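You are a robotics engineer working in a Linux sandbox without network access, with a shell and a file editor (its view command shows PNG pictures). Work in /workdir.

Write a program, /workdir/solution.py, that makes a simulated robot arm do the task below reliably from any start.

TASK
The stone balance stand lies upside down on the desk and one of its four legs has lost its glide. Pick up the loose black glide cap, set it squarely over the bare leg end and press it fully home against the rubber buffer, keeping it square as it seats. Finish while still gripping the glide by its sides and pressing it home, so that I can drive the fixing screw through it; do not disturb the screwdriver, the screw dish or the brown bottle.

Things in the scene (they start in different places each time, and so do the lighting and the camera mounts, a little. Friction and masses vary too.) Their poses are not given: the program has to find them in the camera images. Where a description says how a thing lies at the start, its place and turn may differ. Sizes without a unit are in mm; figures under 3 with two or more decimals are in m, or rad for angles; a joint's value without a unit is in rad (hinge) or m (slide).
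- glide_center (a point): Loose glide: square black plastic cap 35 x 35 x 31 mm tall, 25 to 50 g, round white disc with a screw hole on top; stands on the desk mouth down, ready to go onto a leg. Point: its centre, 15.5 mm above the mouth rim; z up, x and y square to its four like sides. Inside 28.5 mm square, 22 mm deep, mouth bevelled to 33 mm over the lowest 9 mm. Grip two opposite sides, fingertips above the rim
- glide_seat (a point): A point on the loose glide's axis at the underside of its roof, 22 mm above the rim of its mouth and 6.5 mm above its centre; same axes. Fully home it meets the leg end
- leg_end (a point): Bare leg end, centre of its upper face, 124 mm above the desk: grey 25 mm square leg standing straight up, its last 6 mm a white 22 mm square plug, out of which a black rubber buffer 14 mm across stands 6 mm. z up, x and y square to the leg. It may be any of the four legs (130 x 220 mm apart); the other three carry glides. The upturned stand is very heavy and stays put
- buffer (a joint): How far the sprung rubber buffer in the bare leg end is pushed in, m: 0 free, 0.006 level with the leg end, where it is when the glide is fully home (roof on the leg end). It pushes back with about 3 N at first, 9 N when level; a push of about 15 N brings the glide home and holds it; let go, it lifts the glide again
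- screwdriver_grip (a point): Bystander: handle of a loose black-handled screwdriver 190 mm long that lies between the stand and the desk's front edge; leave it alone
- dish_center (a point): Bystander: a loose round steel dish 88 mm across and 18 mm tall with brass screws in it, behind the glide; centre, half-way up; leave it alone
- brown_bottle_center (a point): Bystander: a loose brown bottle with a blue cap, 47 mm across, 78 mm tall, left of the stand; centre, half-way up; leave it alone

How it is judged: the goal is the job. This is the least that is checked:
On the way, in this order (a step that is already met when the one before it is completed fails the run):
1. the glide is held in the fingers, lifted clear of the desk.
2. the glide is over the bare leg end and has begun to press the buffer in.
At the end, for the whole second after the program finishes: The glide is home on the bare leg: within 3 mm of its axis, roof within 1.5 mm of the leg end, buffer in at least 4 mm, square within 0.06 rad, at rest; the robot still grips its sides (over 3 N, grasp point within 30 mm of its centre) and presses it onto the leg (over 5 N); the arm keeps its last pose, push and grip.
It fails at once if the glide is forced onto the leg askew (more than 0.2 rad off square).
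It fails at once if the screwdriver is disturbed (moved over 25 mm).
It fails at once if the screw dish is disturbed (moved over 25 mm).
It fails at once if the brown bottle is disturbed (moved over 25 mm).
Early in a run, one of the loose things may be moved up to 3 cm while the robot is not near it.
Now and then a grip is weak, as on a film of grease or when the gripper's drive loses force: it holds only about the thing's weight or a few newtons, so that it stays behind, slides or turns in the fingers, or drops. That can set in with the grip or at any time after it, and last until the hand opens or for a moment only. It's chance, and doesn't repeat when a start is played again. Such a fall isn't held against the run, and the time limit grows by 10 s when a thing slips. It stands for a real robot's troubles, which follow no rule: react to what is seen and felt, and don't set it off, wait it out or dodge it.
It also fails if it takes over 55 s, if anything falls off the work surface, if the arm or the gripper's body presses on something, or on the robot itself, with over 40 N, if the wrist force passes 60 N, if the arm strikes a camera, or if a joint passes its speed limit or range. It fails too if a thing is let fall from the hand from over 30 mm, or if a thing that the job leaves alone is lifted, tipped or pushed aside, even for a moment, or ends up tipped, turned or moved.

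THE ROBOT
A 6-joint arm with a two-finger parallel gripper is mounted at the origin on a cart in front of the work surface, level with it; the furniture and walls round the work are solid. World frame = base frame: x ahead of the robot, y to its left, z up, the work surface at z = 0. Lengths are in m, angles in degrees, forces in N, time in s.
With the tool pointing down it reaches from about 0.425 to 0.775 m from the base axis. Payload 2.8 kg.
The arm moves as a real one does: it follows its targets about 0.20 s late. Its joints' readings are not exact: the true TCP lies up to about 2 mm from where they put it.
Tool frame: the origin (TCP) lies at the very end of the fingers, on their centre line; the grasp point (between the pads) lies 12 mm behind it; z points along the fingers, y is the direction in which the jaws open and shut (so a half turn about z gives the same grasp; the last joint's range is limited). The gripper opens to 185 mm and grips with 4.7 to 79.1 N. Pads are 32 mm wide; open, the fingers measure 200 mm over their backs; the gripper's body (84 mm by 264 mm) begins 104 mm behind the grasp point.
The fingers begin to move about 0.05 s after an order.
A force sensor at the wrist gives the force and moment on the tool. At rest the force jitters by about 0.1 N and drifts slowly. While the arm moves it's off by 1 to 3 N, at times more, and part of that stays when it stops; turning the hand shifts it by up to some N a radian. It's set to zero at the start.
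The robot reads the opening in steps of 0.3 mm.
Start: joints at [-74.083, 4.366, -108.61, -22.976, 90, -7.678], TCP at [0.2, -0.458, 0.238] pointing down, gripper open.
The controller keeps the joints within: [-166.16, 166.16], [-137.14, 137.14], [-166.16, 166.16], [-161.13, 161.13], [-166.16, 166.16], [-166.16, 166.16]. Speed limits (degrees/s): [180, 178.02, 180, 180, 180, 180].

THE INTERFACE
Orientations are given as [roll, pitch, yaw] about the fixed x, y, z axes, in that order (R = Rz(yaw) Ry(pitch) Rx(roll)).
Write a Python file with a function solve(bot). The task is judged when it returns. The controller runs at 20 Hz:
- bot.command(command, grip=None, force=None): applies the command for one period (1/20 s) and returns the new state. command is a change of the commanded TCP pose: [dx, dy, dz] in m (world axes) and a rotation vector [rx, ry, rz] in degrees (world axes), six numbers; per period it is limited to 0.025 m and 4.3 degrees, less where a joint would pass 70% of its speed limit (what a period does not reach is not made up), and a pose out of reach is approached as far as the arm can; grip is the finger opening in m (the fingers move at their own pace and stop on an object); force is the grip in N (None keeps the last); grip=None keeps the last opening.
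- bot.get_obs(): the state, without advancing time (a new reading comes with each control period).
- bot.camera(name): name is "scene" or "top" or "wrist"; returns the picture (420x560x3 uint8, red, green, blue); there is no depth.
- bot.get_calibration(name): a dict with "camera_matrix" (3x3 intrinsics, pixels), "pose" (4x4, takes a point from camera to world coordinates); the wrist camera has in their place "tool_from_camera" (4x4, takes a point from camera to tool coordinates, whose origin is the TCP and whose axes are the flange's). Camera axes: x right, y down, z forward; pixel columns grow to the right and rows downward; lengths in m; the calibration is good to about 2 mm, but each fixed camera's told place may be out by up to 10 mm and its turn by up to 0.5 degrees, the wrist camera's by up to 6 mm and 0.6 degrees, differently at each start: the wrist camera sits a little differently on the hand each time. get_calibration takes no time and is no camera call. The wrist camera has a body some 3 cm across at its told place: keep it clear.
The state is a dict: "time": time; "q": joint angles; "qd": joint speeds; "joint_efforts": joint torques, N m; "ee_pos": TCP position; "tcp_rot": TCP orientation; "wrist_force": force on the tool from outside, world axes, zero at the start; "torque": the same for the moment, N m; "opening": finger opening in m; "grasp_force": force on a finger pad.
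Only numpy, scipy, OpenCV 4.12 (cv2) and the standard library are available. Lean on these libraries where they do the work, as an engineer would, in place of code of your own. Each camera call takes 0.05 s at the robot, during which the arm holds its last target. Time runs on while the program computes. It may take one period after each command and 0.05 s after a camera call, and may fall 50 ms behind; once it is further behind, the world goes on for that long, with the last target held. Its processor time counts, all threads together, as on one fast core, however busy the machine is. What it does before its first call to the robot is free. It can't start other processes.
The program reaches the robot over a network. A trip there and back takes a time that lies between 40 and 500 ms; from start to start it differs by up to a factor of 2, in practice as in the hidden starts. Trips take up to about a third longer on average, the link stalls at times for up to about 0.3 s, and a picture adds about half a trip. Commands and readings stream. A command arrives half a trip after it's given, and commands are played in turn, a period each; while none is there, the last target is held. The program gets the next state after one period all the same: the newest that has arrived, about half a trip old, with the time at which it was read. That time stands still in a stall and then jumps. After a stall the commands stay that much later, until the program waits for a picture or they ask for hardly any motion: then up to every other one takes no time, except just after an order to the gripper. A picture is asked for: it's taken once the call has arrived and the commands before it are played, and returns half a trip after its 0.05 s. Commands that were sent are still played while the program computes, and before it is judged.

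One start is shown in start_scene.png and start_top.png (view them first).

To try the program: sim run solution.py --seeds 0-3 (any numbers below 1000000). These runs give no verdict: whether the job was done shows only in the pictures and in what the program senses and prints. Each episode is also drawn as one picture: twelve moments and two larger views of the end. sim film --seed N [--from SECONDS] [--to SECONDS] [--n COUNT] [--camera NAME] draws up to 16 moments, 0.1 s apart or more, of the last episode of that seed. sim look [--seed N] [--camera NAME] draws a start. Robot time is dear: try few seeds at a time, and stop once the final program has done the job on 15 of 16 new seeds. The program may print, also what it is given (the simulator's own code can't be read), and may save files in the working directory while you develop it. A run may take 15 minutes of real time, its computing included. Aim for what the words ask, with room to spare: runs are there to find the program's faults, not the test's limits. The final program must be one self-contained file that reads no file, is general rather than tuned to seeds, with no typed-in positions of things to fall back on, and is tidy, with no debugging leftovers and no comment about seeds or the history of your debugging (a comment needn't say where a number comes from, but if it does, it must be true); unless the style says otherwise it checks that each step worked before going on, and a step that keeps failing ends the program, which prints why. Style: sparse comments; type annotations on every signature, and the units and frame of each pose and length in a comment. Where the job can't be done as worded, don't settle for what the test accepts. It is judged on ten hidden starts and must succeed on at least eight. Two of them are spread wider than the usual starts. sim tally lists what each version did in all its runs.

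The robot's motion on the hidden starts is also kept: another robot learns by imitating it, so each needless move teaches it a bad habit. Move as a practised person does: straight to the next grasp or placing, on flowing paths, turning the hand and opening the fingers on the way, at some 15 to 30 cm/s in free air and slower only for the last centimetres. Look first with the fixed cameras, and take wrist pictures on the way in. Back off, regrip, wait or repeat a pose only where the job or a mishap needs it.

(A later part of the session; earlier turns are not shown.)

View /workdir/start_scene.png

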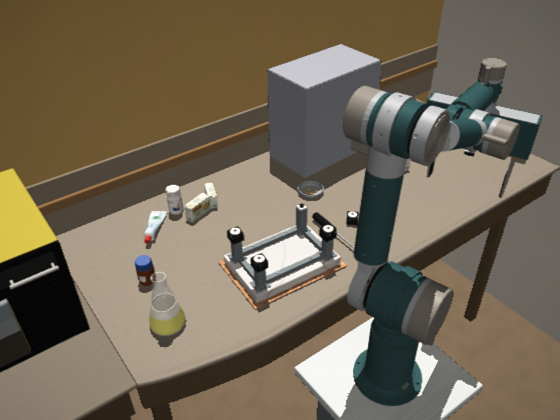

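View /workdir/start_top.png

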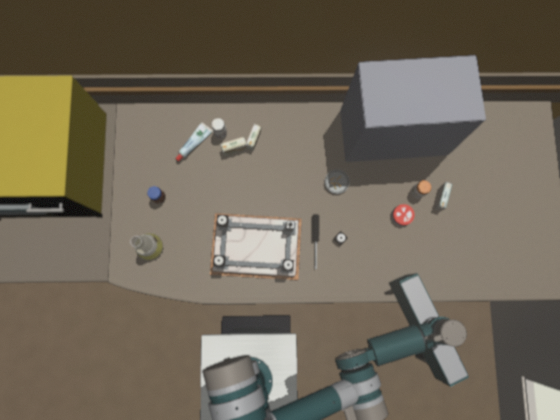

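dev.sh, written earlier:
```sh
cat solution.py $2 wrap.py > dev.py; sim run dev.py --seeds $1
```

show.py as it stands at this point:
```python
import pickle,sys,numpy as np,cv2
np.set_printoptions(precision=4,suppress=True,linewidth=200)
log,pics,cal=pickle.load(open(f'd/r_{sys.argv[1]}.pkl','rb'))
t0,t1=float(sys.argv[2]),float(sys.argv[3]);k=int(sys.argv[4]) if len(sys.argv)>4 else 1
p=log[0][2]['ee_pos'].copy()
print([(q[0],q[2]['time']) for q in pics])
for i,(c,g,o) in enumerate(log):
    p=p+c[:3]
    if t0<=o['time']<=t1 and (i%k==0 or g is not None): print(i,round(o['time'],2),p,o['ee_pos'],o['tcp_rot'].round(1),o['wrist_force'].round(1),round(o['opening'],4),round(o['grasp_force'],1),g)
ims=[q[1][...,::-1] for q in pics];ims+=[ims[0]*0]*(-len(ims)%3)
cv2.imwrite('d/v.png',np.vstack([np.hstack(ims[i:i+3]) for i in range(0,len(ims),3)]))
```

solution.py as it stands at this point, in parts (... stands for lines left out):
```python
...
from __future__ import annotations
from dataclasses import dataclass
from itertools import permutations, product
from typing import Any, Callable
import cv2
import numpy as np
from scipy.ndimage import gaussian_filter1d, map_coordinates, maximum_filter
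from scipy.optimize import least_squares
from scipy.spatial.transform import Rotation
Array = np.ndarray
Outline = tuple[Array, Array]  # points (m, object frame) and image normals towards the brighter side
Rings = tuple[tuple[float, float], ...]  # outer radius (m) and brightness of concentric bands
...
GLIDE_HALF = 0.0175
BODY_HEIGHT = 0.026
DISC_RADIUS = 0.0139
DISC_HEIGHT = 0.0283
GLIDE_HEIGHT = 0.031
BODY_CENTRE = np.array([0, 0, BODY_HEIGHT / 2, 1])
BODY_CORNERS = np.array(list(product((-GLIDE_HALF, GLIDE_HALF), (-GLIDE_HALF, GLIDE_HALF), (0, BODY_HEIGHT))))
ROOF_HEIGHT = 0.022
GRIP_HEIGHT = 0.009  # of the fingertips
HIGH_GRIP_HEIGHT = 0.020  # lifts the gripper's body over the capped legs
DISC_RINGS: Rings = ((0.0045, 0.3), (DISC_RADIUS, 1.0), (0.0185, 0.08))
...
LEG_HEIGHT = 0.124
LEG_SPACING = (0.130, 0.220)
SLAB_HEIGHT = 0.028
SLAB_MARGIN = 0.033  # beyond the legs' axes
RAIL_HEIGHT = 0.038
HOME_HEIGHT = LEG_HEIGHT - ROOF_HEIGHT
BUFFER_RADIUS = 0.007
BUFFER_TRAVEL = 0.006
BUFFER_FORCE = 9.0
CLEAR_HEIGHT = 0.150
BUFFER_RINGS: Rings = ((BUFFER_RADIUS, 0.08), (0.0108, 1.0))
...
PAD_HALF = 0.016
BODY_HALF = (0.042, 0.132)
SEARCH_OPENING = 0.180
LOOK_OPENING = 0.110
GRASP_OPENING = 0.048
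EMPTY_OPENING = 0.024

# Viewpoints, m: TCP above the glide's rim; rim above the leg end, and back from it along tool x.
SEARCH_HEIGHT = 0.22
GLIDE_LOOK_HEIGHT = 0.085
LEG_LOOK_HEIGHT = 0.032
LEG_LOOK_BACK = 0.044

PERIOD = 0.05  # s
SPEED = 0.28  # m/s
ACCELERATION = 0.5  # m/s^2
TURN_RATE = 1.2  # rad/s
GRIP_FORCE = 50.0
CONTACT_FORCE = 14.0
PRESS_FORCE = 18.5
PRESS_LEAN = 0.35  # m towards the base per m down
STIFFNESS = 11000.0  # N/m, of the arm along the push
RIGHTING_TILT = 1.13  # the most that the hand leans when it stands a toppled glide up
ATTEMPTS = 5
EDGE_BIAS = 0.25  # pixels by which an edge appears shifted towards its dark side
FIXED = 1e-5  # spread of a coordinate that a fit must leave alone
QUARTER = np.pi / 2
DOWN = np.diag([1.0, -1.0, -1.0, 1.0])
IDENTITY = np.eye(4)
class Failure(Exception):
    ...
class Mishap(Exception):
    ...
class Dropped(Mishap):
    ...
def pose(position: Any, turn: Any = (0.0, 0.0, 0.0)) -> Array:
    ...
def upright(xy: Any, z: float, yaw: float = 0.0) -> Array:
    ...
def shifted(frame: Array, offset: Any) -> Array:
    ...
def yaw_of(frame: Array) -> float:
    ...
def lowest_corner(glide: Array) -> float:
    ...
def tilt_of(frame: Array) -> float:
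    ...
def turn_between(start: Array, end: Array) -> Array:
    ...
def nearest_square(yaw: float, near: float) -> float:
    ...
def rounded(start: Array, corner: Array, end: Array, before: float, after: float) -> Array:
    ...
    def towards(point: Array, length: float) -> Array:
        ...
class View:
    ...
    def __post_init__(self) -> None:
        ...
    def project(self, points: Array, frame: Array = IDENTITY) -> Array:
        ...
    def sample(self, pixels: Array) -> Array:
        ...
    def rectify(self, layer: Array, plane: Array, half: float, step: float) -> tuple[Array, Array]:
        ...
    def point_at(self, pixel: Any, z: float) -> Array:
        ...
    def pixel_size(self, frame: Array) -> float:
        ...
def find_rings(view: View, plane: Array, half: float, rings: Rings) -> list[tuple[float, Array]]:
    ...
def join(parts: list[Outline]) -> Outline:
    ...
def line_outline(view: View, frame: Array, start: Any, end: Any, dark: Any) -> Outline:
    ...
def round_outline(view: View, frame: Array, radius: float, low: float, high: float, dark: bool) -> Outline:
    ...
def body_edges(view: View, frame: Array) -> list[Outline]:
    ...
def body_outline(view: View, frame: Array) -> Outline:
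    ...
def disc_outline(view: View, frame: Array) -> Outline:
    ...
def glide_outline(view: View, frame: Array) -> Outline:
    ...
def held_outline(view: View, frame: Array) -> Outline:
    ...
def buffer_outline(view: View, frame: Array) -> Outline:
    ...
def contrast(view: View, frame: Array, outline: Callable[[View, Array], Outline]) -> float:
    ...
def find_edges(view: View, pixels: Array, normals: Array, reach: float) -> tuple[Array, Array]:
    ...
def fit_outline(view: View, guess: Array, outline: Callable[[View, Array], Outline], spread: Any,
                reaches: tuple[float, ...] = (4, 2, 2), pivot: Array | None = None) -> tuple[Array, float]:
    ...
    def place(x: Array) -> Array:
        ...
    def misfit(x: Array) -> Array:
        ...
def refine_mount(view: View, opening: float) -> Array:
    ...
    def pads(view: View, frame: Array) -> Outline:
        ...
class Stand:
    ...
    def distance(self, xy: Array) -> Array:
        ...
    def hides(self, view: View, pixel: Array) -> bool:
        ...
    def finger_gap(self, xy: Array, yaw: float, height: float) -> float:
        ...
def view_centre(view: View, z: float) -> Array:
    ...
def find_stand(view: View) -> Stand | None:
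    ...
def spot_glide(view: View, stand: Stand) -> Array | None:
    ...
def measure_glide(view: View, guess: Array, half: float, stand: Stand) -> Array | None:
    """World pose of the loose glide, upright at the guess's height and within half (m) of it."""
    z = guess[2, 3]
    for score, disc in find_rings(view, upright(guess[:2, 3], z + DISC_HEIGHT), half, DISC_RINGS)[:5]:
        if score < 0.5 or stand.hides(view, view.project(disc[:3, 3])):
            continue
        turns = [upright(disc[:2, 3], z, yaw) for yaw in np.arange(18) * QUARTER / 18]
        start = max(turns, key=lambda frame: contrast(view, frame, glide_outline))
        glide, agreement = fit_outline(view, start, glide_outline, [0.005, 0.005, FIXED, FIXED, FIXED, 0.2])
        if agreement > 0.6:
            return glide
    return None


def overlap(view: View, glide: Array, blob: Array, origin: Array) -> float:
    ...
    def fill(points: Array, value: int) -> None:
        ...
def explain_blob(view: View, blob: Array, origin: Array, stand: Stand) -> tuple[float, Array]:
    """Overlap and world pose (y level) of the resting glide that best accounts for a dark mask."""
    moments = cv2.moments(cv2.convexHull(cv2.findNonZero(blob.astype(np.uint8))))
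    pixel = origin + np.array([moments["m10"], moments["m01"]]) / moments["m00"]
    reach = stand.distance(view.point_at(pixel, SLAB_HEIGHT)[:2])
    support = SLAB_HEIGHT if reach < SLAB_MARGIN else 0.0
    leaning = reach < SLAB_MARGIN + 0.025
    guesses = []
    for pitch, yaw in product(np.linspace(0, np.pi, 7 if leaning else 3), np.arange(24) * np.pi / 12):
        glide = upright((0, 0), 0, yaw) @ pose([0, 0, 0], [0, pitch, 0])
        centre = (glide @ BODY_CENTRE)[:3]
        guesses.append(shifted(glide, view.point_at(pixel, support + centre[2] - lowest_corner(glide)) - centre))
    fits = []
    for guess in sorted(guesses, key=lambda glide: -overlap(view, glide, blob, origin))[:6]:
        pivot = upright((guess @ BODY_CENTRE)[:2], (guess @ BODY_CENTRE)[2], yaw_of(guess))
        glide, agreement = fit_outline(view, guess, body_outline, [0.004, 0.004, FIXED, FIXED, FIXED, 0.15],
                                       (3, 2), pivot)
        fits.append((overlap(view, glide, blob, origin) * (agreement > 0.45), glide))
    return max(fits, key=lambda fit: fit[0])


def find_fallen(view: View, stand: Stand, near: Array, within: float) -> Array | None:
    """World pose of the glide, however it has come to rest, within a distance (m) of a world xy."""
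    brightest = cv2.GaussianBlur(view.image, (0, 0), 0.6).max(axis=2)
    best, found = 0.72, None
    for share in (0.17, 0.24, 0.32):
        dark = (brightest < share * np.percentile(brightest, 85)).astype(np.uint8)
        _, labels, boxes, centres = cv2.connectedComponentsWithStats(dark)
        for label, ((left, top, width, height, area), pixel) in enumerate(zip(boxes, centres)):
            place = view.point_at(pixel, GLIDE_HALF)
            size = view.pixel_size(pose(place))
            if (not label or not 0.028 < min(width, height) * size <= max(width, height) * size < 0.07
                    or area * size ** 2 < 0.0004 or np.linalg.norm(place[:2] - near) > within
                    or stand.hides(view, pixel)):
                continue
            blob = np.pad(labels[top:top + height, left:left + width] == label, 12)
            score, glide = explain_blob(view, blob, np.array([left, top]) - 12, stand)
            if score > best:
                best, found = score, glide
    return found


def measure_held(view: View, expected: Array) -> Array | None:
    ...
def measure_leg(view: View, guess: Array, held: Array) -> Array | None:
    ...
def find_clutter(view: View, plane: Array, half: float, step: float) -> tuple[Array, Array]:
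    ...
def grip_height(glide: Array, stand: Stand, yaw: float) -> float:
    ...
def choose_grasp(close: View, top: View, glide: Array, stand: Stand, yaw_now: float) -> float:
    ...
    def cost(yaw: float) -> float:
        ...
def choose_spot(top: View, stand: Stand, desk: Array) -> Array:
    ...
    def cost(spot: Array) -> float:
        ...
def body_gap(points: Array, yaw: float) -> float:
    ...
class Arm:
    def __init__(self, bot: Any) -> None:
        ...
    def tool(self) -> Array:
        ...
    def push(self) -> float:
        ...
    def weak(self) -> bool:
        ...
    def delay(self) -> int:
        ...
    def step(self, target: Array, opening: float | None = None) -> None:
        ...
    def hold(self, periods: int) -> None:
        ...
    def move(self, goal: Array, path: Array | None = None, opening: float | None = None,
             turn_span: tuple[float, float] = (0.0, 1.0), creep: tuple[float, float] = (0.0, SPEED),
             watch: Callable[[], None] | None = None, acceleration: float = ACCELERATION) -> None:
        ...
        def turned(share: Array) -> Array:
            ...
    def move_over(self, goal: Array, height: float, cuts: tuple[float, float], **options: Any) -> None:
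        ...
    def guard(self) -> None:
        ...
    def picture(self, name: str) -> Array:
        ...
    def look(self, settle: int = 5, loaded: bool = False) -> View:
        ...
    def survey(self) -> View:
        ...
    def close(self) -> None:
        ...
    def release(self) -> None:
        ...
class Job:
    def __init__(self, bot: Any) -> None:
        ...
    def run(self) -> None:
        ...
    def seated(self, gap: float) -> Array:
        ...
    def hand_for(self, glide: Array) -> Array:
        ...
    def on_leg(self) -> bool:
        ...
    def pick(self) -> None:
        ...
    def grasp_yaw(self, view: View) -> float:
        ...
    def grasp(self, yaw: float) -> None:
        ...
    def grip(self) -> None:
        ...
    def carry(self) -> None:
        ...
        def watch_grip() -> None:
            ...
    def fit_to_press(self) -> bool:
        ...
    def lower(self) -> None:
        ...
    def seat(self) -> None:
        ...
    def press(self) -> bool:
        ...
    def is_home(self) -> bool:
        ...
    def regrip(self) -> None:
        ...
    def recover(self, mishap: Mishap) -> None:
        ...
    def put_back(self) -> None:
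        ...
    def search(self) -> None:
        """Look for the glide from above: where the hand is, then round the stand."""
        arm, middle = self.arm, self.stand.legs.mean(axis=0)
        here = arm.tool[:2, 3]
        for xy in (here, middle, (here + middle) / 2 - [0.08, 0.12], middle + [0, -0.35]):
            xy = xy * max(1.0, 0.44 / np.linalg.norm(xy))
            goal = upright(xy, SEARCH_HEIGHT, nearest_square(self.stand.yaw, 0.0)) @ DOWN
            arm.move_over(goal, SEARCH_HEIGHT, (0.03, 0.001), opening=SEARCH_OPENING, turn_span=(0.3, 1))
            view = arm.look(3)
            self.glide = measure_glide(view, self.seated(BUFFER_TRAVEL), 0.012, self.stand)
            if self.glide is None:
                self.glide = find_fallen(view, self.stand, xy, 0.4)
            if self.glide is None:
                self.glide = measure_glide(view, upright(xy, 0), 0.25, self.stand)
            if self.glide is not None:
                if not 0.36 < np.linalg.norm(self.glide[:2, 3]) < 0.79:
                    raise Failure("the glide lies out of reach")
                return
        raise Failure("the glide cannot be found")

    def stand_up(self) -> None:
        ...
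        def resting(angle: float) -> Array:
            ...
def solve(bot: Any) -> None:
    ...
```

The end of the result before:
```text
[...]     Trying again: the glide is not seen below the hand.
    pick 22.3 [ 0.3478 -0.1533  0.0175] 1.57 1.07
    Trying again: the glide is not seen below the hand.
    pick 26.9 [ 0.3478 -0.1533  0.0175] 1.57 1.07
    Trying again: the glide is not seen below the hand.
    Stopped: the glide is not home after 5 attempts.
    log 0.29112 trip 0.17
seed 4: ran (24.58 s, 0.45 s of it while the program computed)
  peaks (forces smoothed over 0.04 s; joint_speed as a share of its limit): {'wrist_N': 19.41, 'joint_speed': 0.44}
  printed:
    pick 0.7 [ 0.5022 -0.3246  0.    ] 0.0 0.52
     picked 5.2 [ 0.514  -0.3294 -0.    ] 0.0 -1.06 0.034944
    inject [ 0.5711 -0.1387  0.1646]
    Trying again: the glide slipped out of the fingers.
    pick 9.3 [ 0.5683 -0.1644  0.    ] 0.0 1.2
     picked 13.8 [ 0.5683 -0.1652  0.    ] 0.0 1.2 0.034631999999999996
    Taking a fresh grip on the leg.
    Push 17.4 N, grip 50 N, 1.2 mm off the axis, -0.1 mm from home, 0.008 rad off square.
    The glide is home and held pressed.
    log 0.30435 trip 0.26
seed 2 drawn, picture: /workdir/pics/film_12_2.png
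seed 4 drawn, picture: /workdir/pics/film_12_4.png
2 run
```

```bash
cd /workdir; python3 show.py 0.30435 15 24 3; python3 show.py 0.29112 0 0
```

View /workdir/d/v.png

```text
[('wrist', 0.2833), ('top', 0.6667), ('wrist', 3.525), ('wrist', 9.3167), ('wrist', 11.9333), ('wrist', 16.4333), ('wrist', 20.2167), ('wrist', 23.0083)]
255 15.09 [ 0.5786 -0.1213  0.1683] [ 0.5693 -0.1514  0.1308] [-179.7    0.1   44.4] [ 3.7 -0.4 -1.1] 0.0346 50.0 None
258 15.24 [ 0.5832 -0.1024  0.1742] [ 0.571  -0.144   0.1453] [-179.7    0.2   34.1] [ 4.2 -1.4 -0.1] 0.0346 50.0 None
261 15.39 [ 0.5881 -0.0823  0.1745] [ 0.5736 -0.134   0.1577] [-179.8    0.3   23.8] [ 4.5 -1.8 -0.1] 0.0346 50.0 None
264 15.54 [ 0.5906 -0.0721  0.1745] [ 0.5774 -0.1198  0.1672] [-179.9    0.2   13.4] [ 2.8 -2.2 -0.3] 0.0346 50.0 None
267 15.69 [ 0.591  -0.0706  0.1745] [ 0.5822 -0.1009  0.1715] [-179.9    0.2    4.5] [ 2.3 -1.   0.2] 0.0346 50.0 None
270 15.83 [ 0.591  -0.0706  0.1745] [ 0.586  -0.0854  0.1733] [-180.     0.2    0.1] [ 2.3 -0.2 -0.5] 0.0346 50.0 None
273 15.99 [ 0.591  -0.0706  0.1745] [ 0.5884 -0.0765  0.1748] [180.    0.1  -1.5] [ 2.4 -1.  -0.7] 0.0346 50.0 None
276 16.53 [ 0.5918 -0.0706  0.1745] [ 0.591  -0.0714  0.1753] [-180.    -0.    -1.8] [ 2.5 -1.2 -0.4] 0.0346 50.0 None
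279 16.68 [ 0.597  -0.0707  0.1745] [ 0.5911 -0.0712  0.1753] [-180.    -0.    -1.8] [ 2.5 -1.3 -0.3] 0.0346 50.0 None
282 16.83 [ 0.6077 -0.0709  0.1742] [ 0.5913 -0.0711  0.1753] [-180.    -0.    -1.8] [ 2.4 -1.2 -0.3] 0.0346 50.0 None
285 16.98 [ 0.6238 -0.0712  0.1724] [ 0.5935 -0.0711  0.1753] [-179.9    0.    -1.8] [ 2.1 -1.2 -0.1] 0.0346 50.0 None
288 17.13 [ 0.6392 -0.0715  0.1671] [ 0.6005 -0.0712  0.1753] [-179.9   -0.    -1.7] [ 1.9 -1.4 -0.3] 0.0346 50.0 None
291 17.28 [ 0.6454 -0.0717  0.1583] [ 0.6127 -0.0715  0.1746] [-179.9   -0.    -1.7] [ 2.1 -1.   0.2] 0.0346 50.0 None
294 17.43 [ 0.6455 -0.0717  0.1515] [ 0.6283 -0.0719  0.1718] [-179.9   -0.1   -1.6] [ 2.5 -1.3 -0.2] 0.0346 50.0 None
297 17.58 [ 0.6455 -0.0717  0.1455] [ 0.6397 -0.072   0.1648] [-179.9    0.    -1.5] [ 3.4 -0.8  0.1] 0.0346 50.0 None
300 17.73 [ 0.6455 -0.0717  0.1395] [ 0.6432 -0.0718  0.1563] [-179.9    0.2   -1.5] [ 3.  -1.2 -0.6] 0.0346 50.0 None
303 17.88 [ 0.6455 -0.0717  0.1335] [ 0.6473 -0.0726  0.1535] [-180.    -0.3   -1.5] [ 2.8 -0.9  0.2] 0.0346 50.0 None
306 18.03 [ 0.6455 -0.0717  0.1284] [ 0.6466 -0.0724  0.1465] [-179.9   -0.2   -1.5] [ 2.5 -1.2 -0. ] 0.0346 50.0 None
309 18.18 [ 0.6455 -0.0717  0.1271] [ 0.646  -0.0722  0.1394] [-179.9   -0.1   -1.5] [ 2.5 -1.4 -0.3] 0.0346 50.0 None
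312 18.33 [ 0.6455 -0.0717  0.1271] [ 0.6458 -0.0721  0.1333] [-179.9   -0.    -1.5] [ 2.9 -1.3 -1. ] 0.0346 50.0 None
315 18.48 [ 0.6455 -0.0717  0.1271] [ 0.6455 -0.0721  0.1292] [-179.9    0.    -1.5] [ 2.6 -1.1 -0.6] 0.0346 50.0 0.048
318 18.63 [ 0.6455 -0.0717  0.1271] [ 0.6457 -0.0721  0.1283] [-179.9   -0.    -1.5] [ 2.6 -1.1 -0.2] 0.0346 50.0 None
321 18.78 [ 0.6455 -0.0717  0.1271] [ 0.6458 -0.0722  0.1283] [-179.9   -0.1   -1.5] [ 2.5 -1.2  0.1] 0.0421 0.0 None
324 18.93 [ 0.6455 -0.0716  0.1259] [ 0.6457 -0.0722  0.1281] [-179.9   -0.1   -1.5] [ 2.5 -1.2  0.2] 0.0477 0.0 None
327 19.08 [ 0.6457 -0.0716  0.1188] [ 0.6457 -0.0721  0.128 ] [-179.9   -0.    -1.5] [ 2.6 -1.3  0.2] 0.048 0.0 None
330 19.23 [ 0.6458 -0.0716  0.1162] [ 0.6457 -0.0721  0.1277] [-179.9   -0.1   -1.5] [ 2.5 -0.9  0.4] 0.048 0.0 None
333 19.38 [ 0.6458 -0.0716  0.1161] [ 0.646  -0.0722  0.1245] [-179.9   -0.1   -1.6] [ 2.5 -1.2  0.6] 0.048 0.0 None
335 19.48 [ 0.6458 -0.0716  0.1161] [ 0.6456 -0.0721  0.1203] [-179.9    0.    -1.7] [ 2.5 -1.2 -0.2] 0.048 0.0 0.0
336 19.53 [ 0.6458 -0.0716  0.1161] [ 0.6455 -0.0721  0.1186] [-179.9    0.1   -1.7] [ 2.4 -1.1 -0.2] 0.048 0.0 None
339 19.68 [ 0.6458 -0.0716  0.1161] [ 0.6457 -0.0721  0.1171] [-179.9    0.    -1.7] [ 2.6 -1.3  0.1] 0.048 0.0 None
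342 19.83 [ 0.6458 -0.0716  0.1161] [ 0.646  -0.072   0.1172] [-179.9   -0.    -1.7] [ 1.8 -4.1  0.5] 0.0349 50.0 None
345 20.37 [ 0.6456 -0.0719  0.1142] [ 0.646  -0.072   0.1172] [-179.9   -0.    -1.7] [ 1.6 -4.4  1.1] 0.0349 50.0 None
348 20.52 [ 0.6453 -0.0723  0.1109] [ 0.646  -0.072   0.1171] [-179.9   -0.    -1.7] [ 0.5 -4.1  3.2] 0.0349 50.0 None
351 20.67 [ 0.6452 -0.0724  0.1102] [ 0.6462 -0.072   0.1166] [-179.9   -0.1   -1.8] [ 0.3 -3.8  4. ] 0.0349 50.0 None
354 20.82 [ 0.6451 -0.0724  0.1096] [ 0.6462 -0.072   0.1145] [-179.9   -0.1   -1.8] [ 0.4 -4.5  6.1] 0.0349 50.0 None
357 20.96 [ 0.645  -0.0724  0.1094] [ 0.6462 -0.0721  0.1127] [-180.    -0.1   -1.9] [-0.4 -4.1  8. ] 0.0349 50.0 None
360 21.12 [ 0.645  -0.0724  0.1094] [ 0.6462 -0.0721  0.112 ] [-180.    -0.2   -1.9] [-0.8 -4.1  8.8] 0.0349 50.0 None
363 21.27 [ 0.6449 -0.0724  0.1093] [ 0.6462 -0.0721  0.1117] [-180.    -0.2   -1.9] [-0.8 -4.   9.2] 0.0349 50.0 None
366 21.41 [ 0.6448 -0.0724  0.109 ] [ 0.6462 -0.0721  0.1116] [-180.    -0.2   -1.9] [-0.7 -4.2  9.3] 0.0349 50.0 None
369 21.56 [ 0.6447 -0.0724  0.1087] [ 0.6462 -0.0721  0.1115] [-180.    -0.2   -1.9] [-0.7 -4.2  9.4] 0.0349 50.0 None
372 21.71 [ 0.6447 -0.0724  0.1086] [ 0.6462 -0.0721  0.1114] [-180.    -0.2   -1.9] [-0.3 -4.2  9.5] 0.0349 50.0 None
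375 21.87 [ 0.6447 -0.0724  0.1085] [ 0.6462 -0.0721  0.1112] [-180.    -0.2   -1.9] [-0.1 -4.2  9.7] 0.0349 50.0 None
378 22.02 [ 0.6446 -0.0724  0.1083] [ 0.6462 -0.0721  0.1112] [-180.    -0.2   -1.9] [-1.5 -3.8 11.8] 0.0349 50.0 None
381 22.17 [ 0.6446 -0.0724  0.1082] [ 0.6462 -0.0721  0.1112] [-180.    -0.3   -1.9] [-2.5 -3.8 12.9] 0.0349 50.0 None
384 22.32 [ 0.6445 -0.0724  0.1082] [ 0.6462 -0.0721  0.1112] [-180.    -0.3   -1.9] [-3.8 -3.7 14.6] 0.0349 50.0 None
387 22.47 [ 0.6445 -0.0724  0.1082] [ 0.6463 -0.0721  0.1112] [-180.    -0.3   -1.9] [-4.7 -3.5 15.9] 0.0349 50.0 None
390 22.62 [ 0.6445 -0.0724  0.1081] [ 0.6462 -0.0721  0.1111] [-180.    -0.3   -1.9] [-5.5 -3.3 16.8] 0.0349 50.0 None
[('wrist', 0.1833), ('top', 0.4333), ('wrist', 3.4), ('wrist', 9.3083), ('wrist', 11.2417), ('wrist', 13.125), ('wrist', 15.6417), ('wrist', 17.85), ('wrist', 20.1167), ('wrist', 22.325), ('wrist', 24.6417), ('wrist', 26.85), ('wrist', 29.1583)]
```

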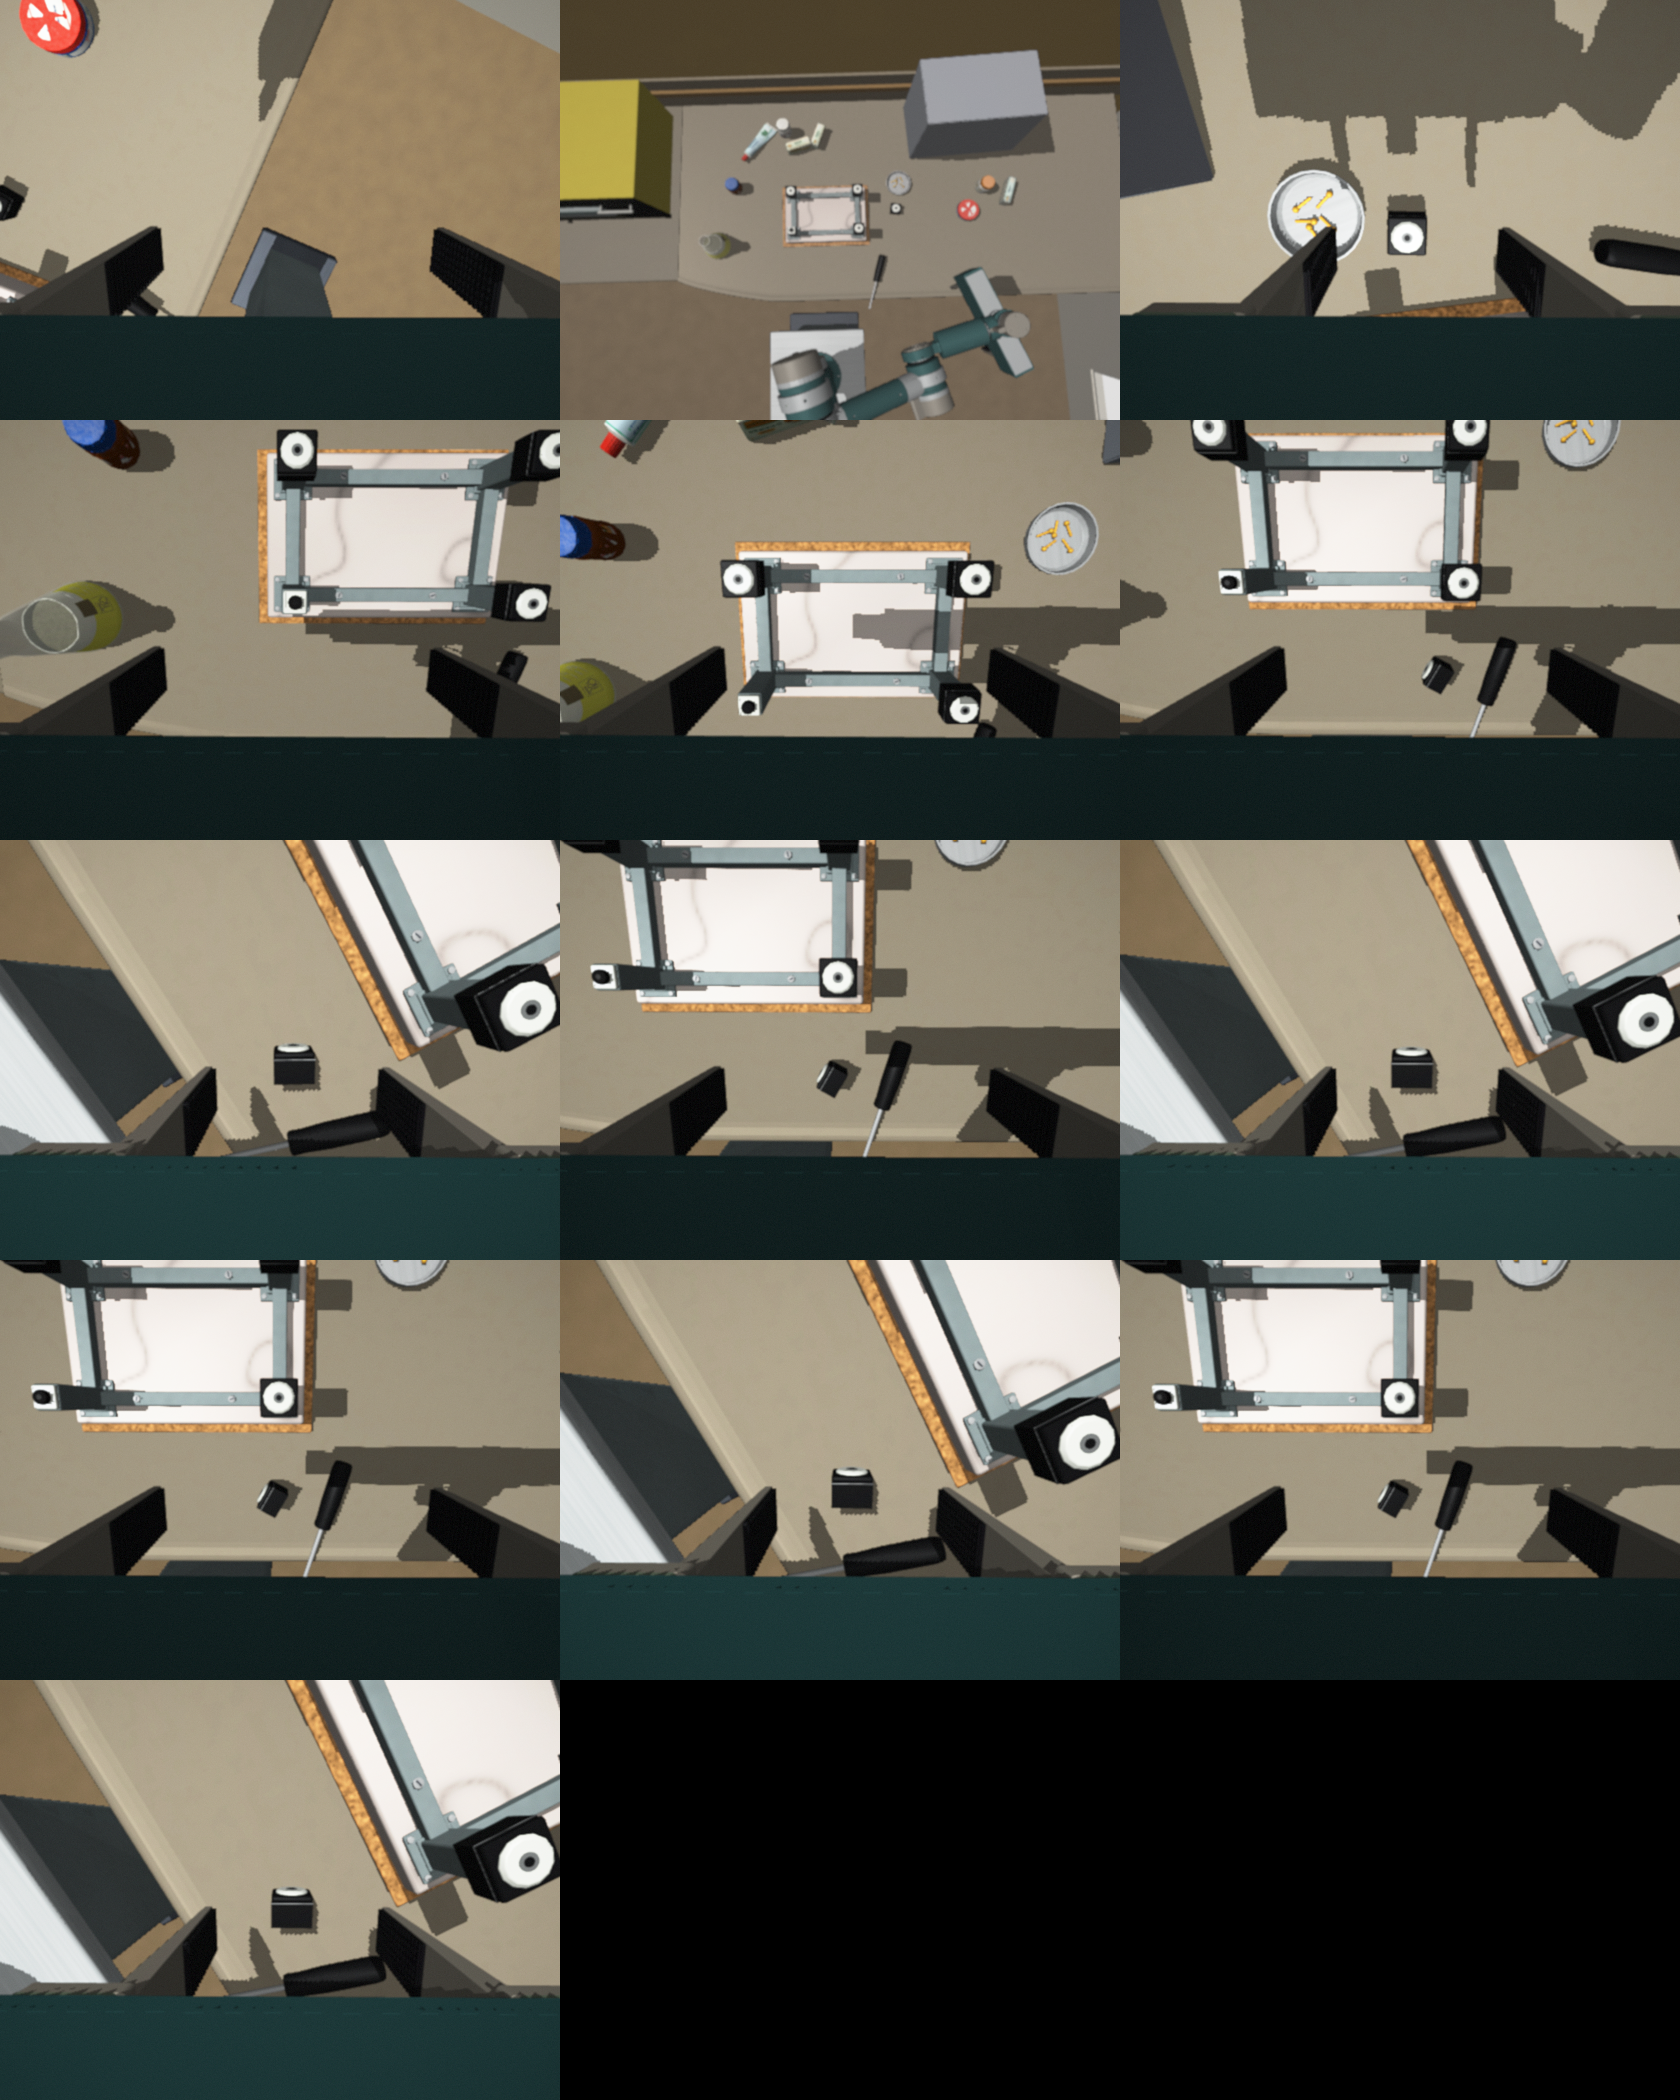

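```bash
cd /workdir; python3 - <<'E'
s=open('solution.py').read()
s=s.replace('''    brightest = cv2.GaussianBlur(view.image, (0, 0), 0.6).max(axis=2)
''','''    # The opening wipes out the thin bright line round the glide's shoulder.
    brightest = cv2.morphologyEx(cv2.GaussianBlur(view.image, (0, 0), 0.6).max(axis=2), cv2.MORPH_OPEN, np.ones((3, 3)))
''')
open('solution.py','w').write(s)
E
cat > t6.py <<'E'
from solution import *
import solution,pickle,sys,time
np.set_printoptions(precision=4,suppress=True,linewidth=200)
tp=lambda s:pose(s["ee_pos"], Rotation.from_euler("xyz", s["tcp_rot"], degrees=True).as_rotvec())
ob=solution.explain_blob
def eb(*a):
    r=ob(*a);print('     blob',round(r[0],2),r[1][:3,3],round(tilt_of(r[1]),2),round(yaw_of(r[1]),2));return r
solution.explain_blob=eb
log,pics,cal=pickle.load(open(f'd/r_{sys.argv[1]}.pkl','rb'))
K=cal['wrist']['camera_matrix'];M=refine_mount(View(pics[0][1],K,cal['wrist']['tool_from_camera']),pics[0][2]['opening'])
top=View(pics[1][1],cal['top']['camera_matrix'],cal['top']['pose']);st=find_stand(top);print(st)
sp=choose_spot(top,st,spot_glide(top,st)[:2,3]);print('spot',sp[:2,3],yaw_of(sp))
for i in map(int,sys.argv[2:]):
    v=View(pics[i][1],K,tp(pics[i][2])@M);t=time.process_time();g=find_fallen(v,st,pics[i][2]['ee_pos'][:2],.4)
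    print(i,None if g is None else (g[:3,3],round(tilt_of(g),2),round(yaw_of(g),2)),round(time.process_time()-t,2))
E
python3 t6.py 0.29112 2 3 4 5 6 7 8; python3 t6.py 0.30435 2 3 4
```

```text
Stand(legs=array([[ 0.4914,  0.0731],
       [ 0.4907, -0.1469],
       [ 0.6214,  0.0727],
       [ 0.6207, -0.1473]]), yaw=3.138414798609235)
spot [ 0.4579 -0.3223] 0.9574926772148248
2 None 0.01
     blob 0.0 [ 0.3761 -0.2154  0.0175] 1.57 -0.82
     blob 0.49 [0.6453 0.2606 0.0175] 1.57 1.26
     blob 0.0 [ 0.3906 -0.2143  0.0175] 1.57 -2.07
     blob 0.0 [0.6476 0.2607 0.0175] 1.57 1.39
3 None 0.18
     blob 0.0 [0.6534 0.2748 0.031 ] 3.14 0.2
     blob 0.65 [0.6569 0.2814 0.031 ] 3.14 0.49
     blob 0.51 [0.476  0.0858 0.0455] 1.57 -1.99
4 None 0.14
     blob 0.0 [ 0.6407  0.1142 -0.    ] 0.0 0.06
     blob 0.0 [ 0.6172 -0.1648  0.0367] 0.52 0.38
     blob 0.55 [ 0.3457 -0.153   0.0175] 1.57 1.04
     blob 0.0 [ 0.615  -0.1606  0.0368] 0.52 0.14
     blob 0.71 [ 0.3459 -0.153   0.0175] 1.57 1.04
     blob 0.0 [ 0.6164 -0.1646  0.0367] 0.52 0.35
     blob 0.84 [ 0.3459 -0.153   0.0175] 1.57 1.04
5 (array([ 0.3459, -0.153 ,  0.0175]), 1.57, 1.04) 0.31
     blob 0.82 [ 0.3461 -0.1546  0.0175] 1.57 1.06
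6 (array([ 0.3461, -0.1546,  0.0175]), 1.57, 1.06) 0.05
     blob 0.53 [ 0.606  -0.1549  0.0432] 1.05 0.09
     blob 0.65 [ 0.3476 -0.1533  0.0175] 1.57 1.07
     blob 0.67 [ 0.6057 -0.1548  0.0432] 1.05 0.07
     blob 0.85 [ 0.3476 -0.1533  0.0175] 1.57 1.07
7 (array([ 0.3476, -0.1533,  0.0175]), 1.57, 1.07) 0.18
     blob 0.85 [ 0.346  -0.1553  0.0175] 1.57 1.06
8 (array([ 0.346 , -0.1553,  0.0175]), 1.57, 1.06) 0.05
Stand(legs=array([[ 0.6356, -0.0722],
       [ 0.6424,  0.1477],
       [ 0.5057, -0.0682],
       [ 0.5124,  0.1517]]), yaw=-0.03087860773672788)
spot [ 0.4535 -0.2931] 0.9970315282707689
     blob 0.0 [ 0.5449 -0.2503  0.0175] 1.57 0.17
     blob 0.0 [ 0.4075 -0.3304  0.0175] 1.57 -2.27
     blob 0.63 [ 0.5141 -0.3293  0.    ] 0.0 0.51
     blob 0.74 [ 0.7618 -0.3639  0.031 ] 3.14 0.13
     blob 0.77 [ 0.514  -0.3293 -0.    ] 0.0 0.51
2 (array([ 0.514 , -0.3293, -0.    ]), 0.0, 0.51) 0.21
     blob 0.45 [ 0.5683 -0.1643  0.    ] 0.0 1.2
     blob 0.59 [ 0.5682 -0.1643  0.    ] 0.0 1.19
3 None 0.1
     blob 0.62 [ 0.5683 -0.1652  0.    ] 0.0 1.2
4 None 0.06
```

```bash
cd /workdir; python3 - <<'E'
s=open('solution.py').read()
def rep(a,b):
    global s
    assert s.count(a)==1,a
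    s=s.replace(a,b)
rep("best, found = 0.72, None","best, found = 0.74, None")
rep("        fits.append((overlap(view, glide, blob, origin) * (agreement > 0.45), glide))\n","""        distinct = agreement > 0.45 and contrast(view, glide, body_outline) > 0.55
        fits.append((overlap(view, glide, blob, origin) * distinct, glide))
""")
rep("""        if score < 0.5 or stand.hides(view, view.project(disc[:3, 3])):
""","""        supported = (z > 0.02) == (stand.distance(disc[:2, 3]) < SLAB_MARGIN)
        if score < 0.5 or not supported or stand.hides(view, view.project(disc[:3, 3])):
""")
rep("""            self.glide = measure_glide(view, self.seated(BUFFER_TRAVEL), 0.012, self.stand)
            if self.glide is None:
                self.glide = find_fallen(view, self.stand, xy, 0.4)
            if self.glide is None:
                self.glide = measure_glide(view, upright(xy, 0), 0.25, self.stand)
""","""            for guess, half in ((self.seated(BUFFER_TRAVEL), 0.012), (upright(xy, 0), 0.3),
                                (upright(middle, SLAB_HEIGHT), 0.15)):
                self.glide = measure_glide(view, guess, half, self.stand)
                if self.glide is not None:
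                    break
            else:
                self.glide = find_fallen(view, self.stand, xy, 0.4)
""")
rep("DISC_RINGS)[:5]:","DISC_RINGS)[:6]:")
rep("SEARCH_HEIGHT = 0.22","SEARCH_HEIGHT = 0.26")
open('solution.py','w').write(s)
E
python3 t6.py 0.29112 4 5 6 7 8 | grep -v blob; python3 t6.py 0.30435 2;  sh dev.sh 2,6 i1.py
```

```text
Stand(legs=array([[ 0.4914,  0.0731],
       [ 0.4907, -0.1469],
       [ 0.6214,  0.0727],
       [ 0.6207, -0.1473]]), yaw=3.138414798609235)
spot [ 0.4579 -0.3223] 0.9574926772148248
4 None 0.14
5 (array([ 0.3459, -0.153 ,  0.0175]), 1.57, 1.04) 0.31
6 None 0.05
7 (array([ 0.3476, -0.1533,  0.0175]), 1.57, 1.07) 0.19
8 None 0.05
Stand(legs=array([[ 0.6356, -0.0722],
       [ 0.6424,  0.1477],
       [ 0.5057, -0.0682],
       [ 0.5124,  0.1517]]), yaw=-0.03087860773672788)
spot [ 0.4535 -0.2931] 0.9970315282707689
     blob 0.0 [ 0.5449 -0.2503  0.0175] 1.57 0.17
     blob 0.0 [ 0.4075 -0.3304  0.0175] 1.57 -2.27
     blob 0.63 [ 0.5141 -0.3293  0.    ] 0.0 0.51
     blob 0.0 [ 0.7484 -0.3654  0.0175] 1.57 0.11
     blob 0.77 [ 0.514  -0.3293 -0.    ] 0.0 0.51
2 (array([ 0.514 , -0.3293, -0.    ]), 0.0, 0.51) 0.2
seed 2: ran (10.98 s, 0.27 s of it while the program computed)
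  peaks (forces smoothed over 0.04 s; joint_speed as a share of its limit): {'wrist_N': 3.03, 'joint_speed': 0.35}
  printed:
    pick 0.4 [ 0.5712 -0.2853  0.    ] 0.0 1.43
     picked 4.9 [ 0.5781 -0.2777  0.    ] 0.0 -1.72 0.034944
    inject [ 0.4819 -0.0196  0.1649]
    Trying again: the glide slipped out of the fingers.
    Stopped: the glide lies out of reach.
    log 0.29112 trip 0.17
seed 6: ran (21.82 s, 0.33 s of it while the program computed)
  peaks (forces smoothed over 0.04 s; joint_speed as a share of its limit): {'wrist_N': 18.27, 'joint_speed': 0.43}
  printed:
    pick 0.4 [ 0.6201 -0.255   0.    ] 0.0 1.11
     picked 5.1 [ 0.6179 -0.2521 -0.    ] 0.0 -0.47 0.034944
    inject [ 0.5477 -0.1096  0.163 ]
    Trying again: the glide slipped out of the fingers.
    pick 8.8 [ 0.5391 -0.0993  0.    ] 0.0 1.34
     picked 13.6 [ 0.5403 -0.1006 -0.    ] 0.0 1.35 0.034944
    Push 16.8 N, grip 50 N, 1.2 mm off the axis, -0.1 mm from home, 0.011 rad off square.
    The glide is home and held pressed.
    log 0.28604 trip 0.16
seed 2 drawn, picture: /workdir/pics/film_14_2.png
seed 6 drawn, picture: /workdir/pics/film_14_6.png
2 run
```

```bash
cd /workdir; python3 t6.py 0.29112 3; python3 show.py 0.29112 0 0
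```

View /workdir/pics/film_14_2.png

```text
Stand(legs=array([[ 0.4914,  0.0731],
       [ 0.4907, -0.1469],
       [ 0.6214,  0.0727],
       [ 0.6207, -0.1473]]), yaw=3.138414798609235)
spot [ 0.4579 -0.3223] 0.9574926772148248
     blob 0.0 [ 0.3924 -0.2091  0.0175] 1.57 -2.06
     blob 0.49 [ 0.3127 -0.0639  0.    ] 0.0 0.08
     blob 0.0 [0.6398 0.2645 0.0175] 1.57 0.51
     blob 0.0 [0.6089 0.0653 0.0432] 1.05 0.38
     blob 0.0 [ 0.3923 -0.209   0.0175] 1.57 -2.06
     blob 0.59 [ 0.3127 -0.0638  0.    ] 0.0 0.08
     blob 0.0 [0.6528 0.273  0.031 ] 3.14 0.46
     blob 0.0 [0.6097 0.0648 0.0432] 1.05 0.42
     blob 0.66 [ 0.3127 -0.0638  0.    ] 0.0 0.08
3 None 0.39
[('wrist', 0.1833), ('top', 0.4333), ('wrist', 3.375), ('wrist', 9.4833)]
```

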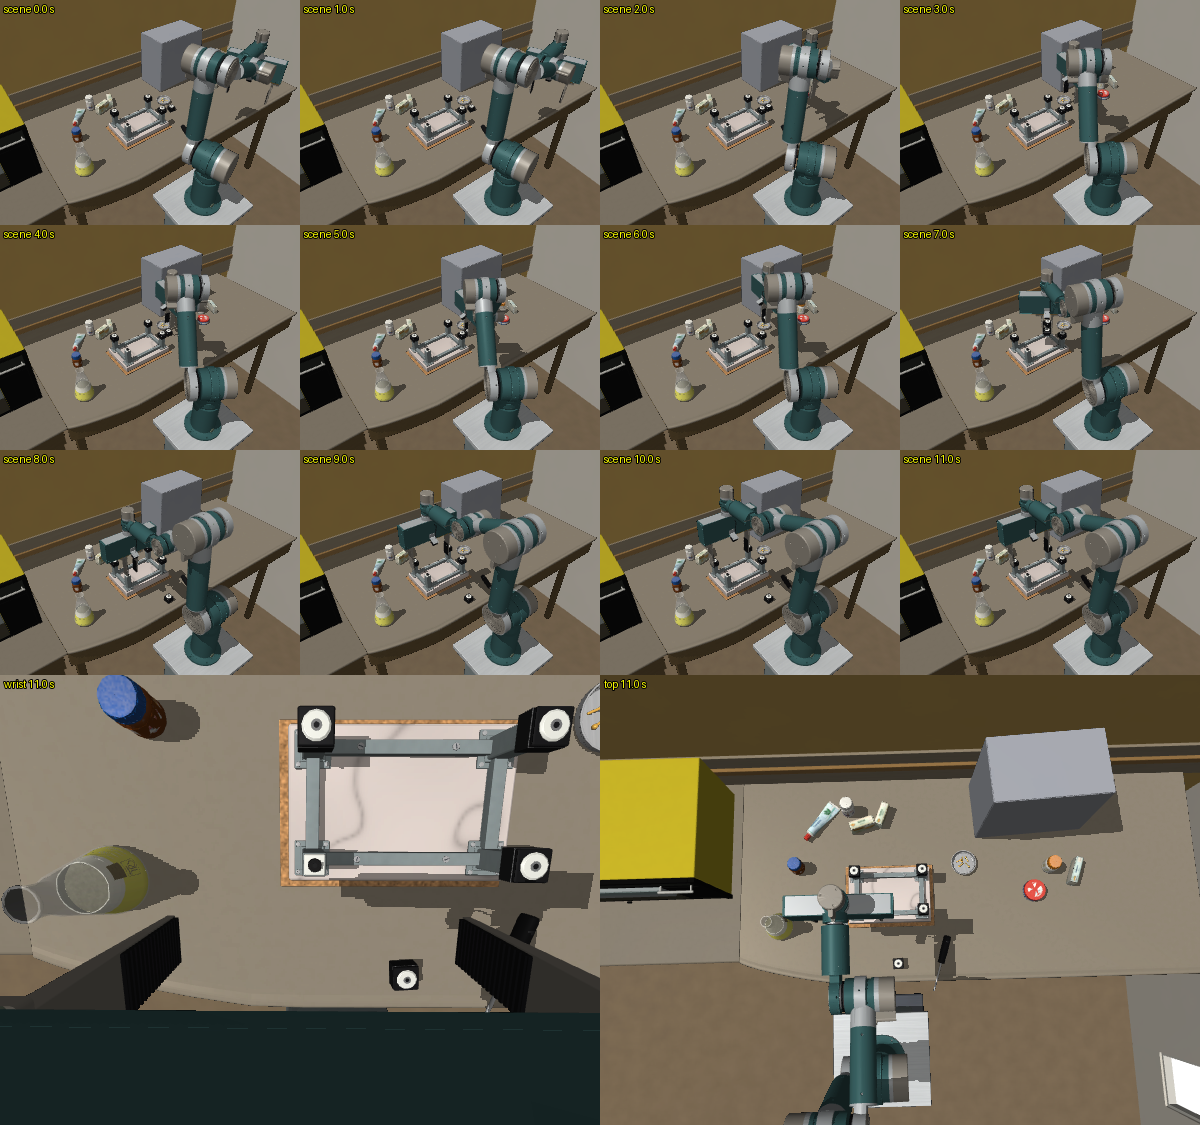

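```bash
cd /workdir; sed -i 's/contrast(view, glide, body_outline) > 0.55/contrast(view, glide, body_outline) > 0.35/; s/if not 0.36 < np.linalg.norm/if not 0.37 < np.linalg.norm/' solution.py; python3 t6.py 0.30435 2 | tail -3
cat > i2.py <<'E'

_Job=Job
class Job(_Job):
    n=0
    def pick(s):
        print('pick',round(s.arm.state['time'],1),s.glide[:3,3],round(tilt_of(s.glide),2),round(yaw_of(s.glide),2));super().pick()
        print(' picked',round(s.arm.state['time'],1),s.glide[:3,3],round(tilt_of(s.glide),2),round(yaw_of(s.glide),2),s.arm.state['opening'])
        if s.n: return
        s.n=1;arm=s.arm
        spot=choose_spot(s.top,s.stand,s.desk);print('spot',spot[:2,3])
        def resting(a):
            g=pose([0,0,0],[0,a,0]);return spot@shifted(g,[-(g@BODY_CENTRE)[0],0,0.004-lowest_corner(g)])
        above=shifted(s.hand_for(resting(0)),[0,0,.12])
        arm.move_over(above,.14,(.02,.01),turn_span=(.4,1))
        arm.move(s.hand_for(resting(-1.13)),turn_span=(0,.8),creep=(.02,.05));arm.hold(4);arm.release();arm.move(above,turn_span=(.25,1))
        s.glide=None
        raise Mishap('laid over for the test')
E
sh dev.sh 4,5 i2.py
```

```text
     blob 0.74 [ 0.7618 -0.3639  0.031 ] 3.14 0.13
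     blob 0.77 [ 0.514  -0.3293 -0.    ] 0.0 0.51
2 (array([ 0.514 , -0.3293, -0.    ]), 0.0, 0.51) 0.2
seed 4: ran (39.69 s, 0.5 s of it while the program computed)
  peaks (forces smoothed over 0.04 s; joint_speed as a share of its limit): {'wrist_N': 18.43, 'joint_speed': 0.48}
  printed:
    pick 0.7 [ 0.5022 -0.3246  0.    ] 0.0 0.52
     picked 5.2 [ 0.514  -0.3294 -0.    ] 0.0 -1.06 0.034944
    spot [ 0.4535 -0.2931]
    Trying again: laid over for the test.
    pick 14.0 [ 0.4591 -0.2909  0.0175] 1.57 -2.34
     picked 18.1 [ 0.46   -0.2915  0.0175] 1.57 -2.41 0.034944
    The glide lies toppled; standing it up.
    pick 25.8 [ 0.4535 -0.2931  0.    ] 0.0 1.0
     picked 29.8 [ 0.4518 -0.2951 -0.    ] 0.0 -0.54 0.034944
    Push 16.2 N, grip 50 N, 1.0 mm off the axis, -0.6 mm from home, 0.007 rad off square.
    The glide is home and held pressed.
    log 0.30435 trip 0.26
seed 5: ran (51.79 s, 0.54 s of it while the program computed)
  peaks (forces smoothed over 0.04 s; joint_speed as a share of its limit): {'wrist_N': 5.28, 'joint_speed': 0.49}
  printed:
    pick 0.6 [ 0.5405 -0.3775  0.    ] 0.0 0.51
     picked 5.1 [ 0.5445 -0.3789  0.    ] 0.0 -1.1 0.034944
    spot [ 0.4591 -0.3207]
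    Trying again: laid over for the test.
    pick 14.0 [ 0.4342 -0.3537  0.    ] 0.0 1.0
     picked 17.7 [ 0.4336 -0.3532  0.    ] 0.0 -0.56 0.034944
    Trying again: the held glide or the bare leg is not seen clearly.
    pick 25.0 [ 0.4336 -0.3532  0.    ] 0.0 -0.56
    Trying again: the glide is not seen below the hand.
    pick 28.7 [ 0.4339 -0.3546  0.    ] 0.0 1.01
     picked 32.5 [ 0.4331 -0.3545  0.    ] 0.0 -0.55 0.034944
    Trying again: the held glide or the bare leg is not seen clearly.
    pick 39.8 [ 0.4331 -0.3545  0.    ] 0.0 -0.55
     picked 43.0 [ 0.4329 -0.3553  0.    ] 0.0 -0.56 0.034944
    Trying again: the held glide or the bare leg is not seen clearly.
    Stopped: the glide is not home after 5 attempts.
    log 0.28003 trip 0.24
seed 4 drawn, picture: /workdir/pics/film_16_4.png
seed 5 drawn, picture: /workdir/pics/film_16_5.png
2 run
```

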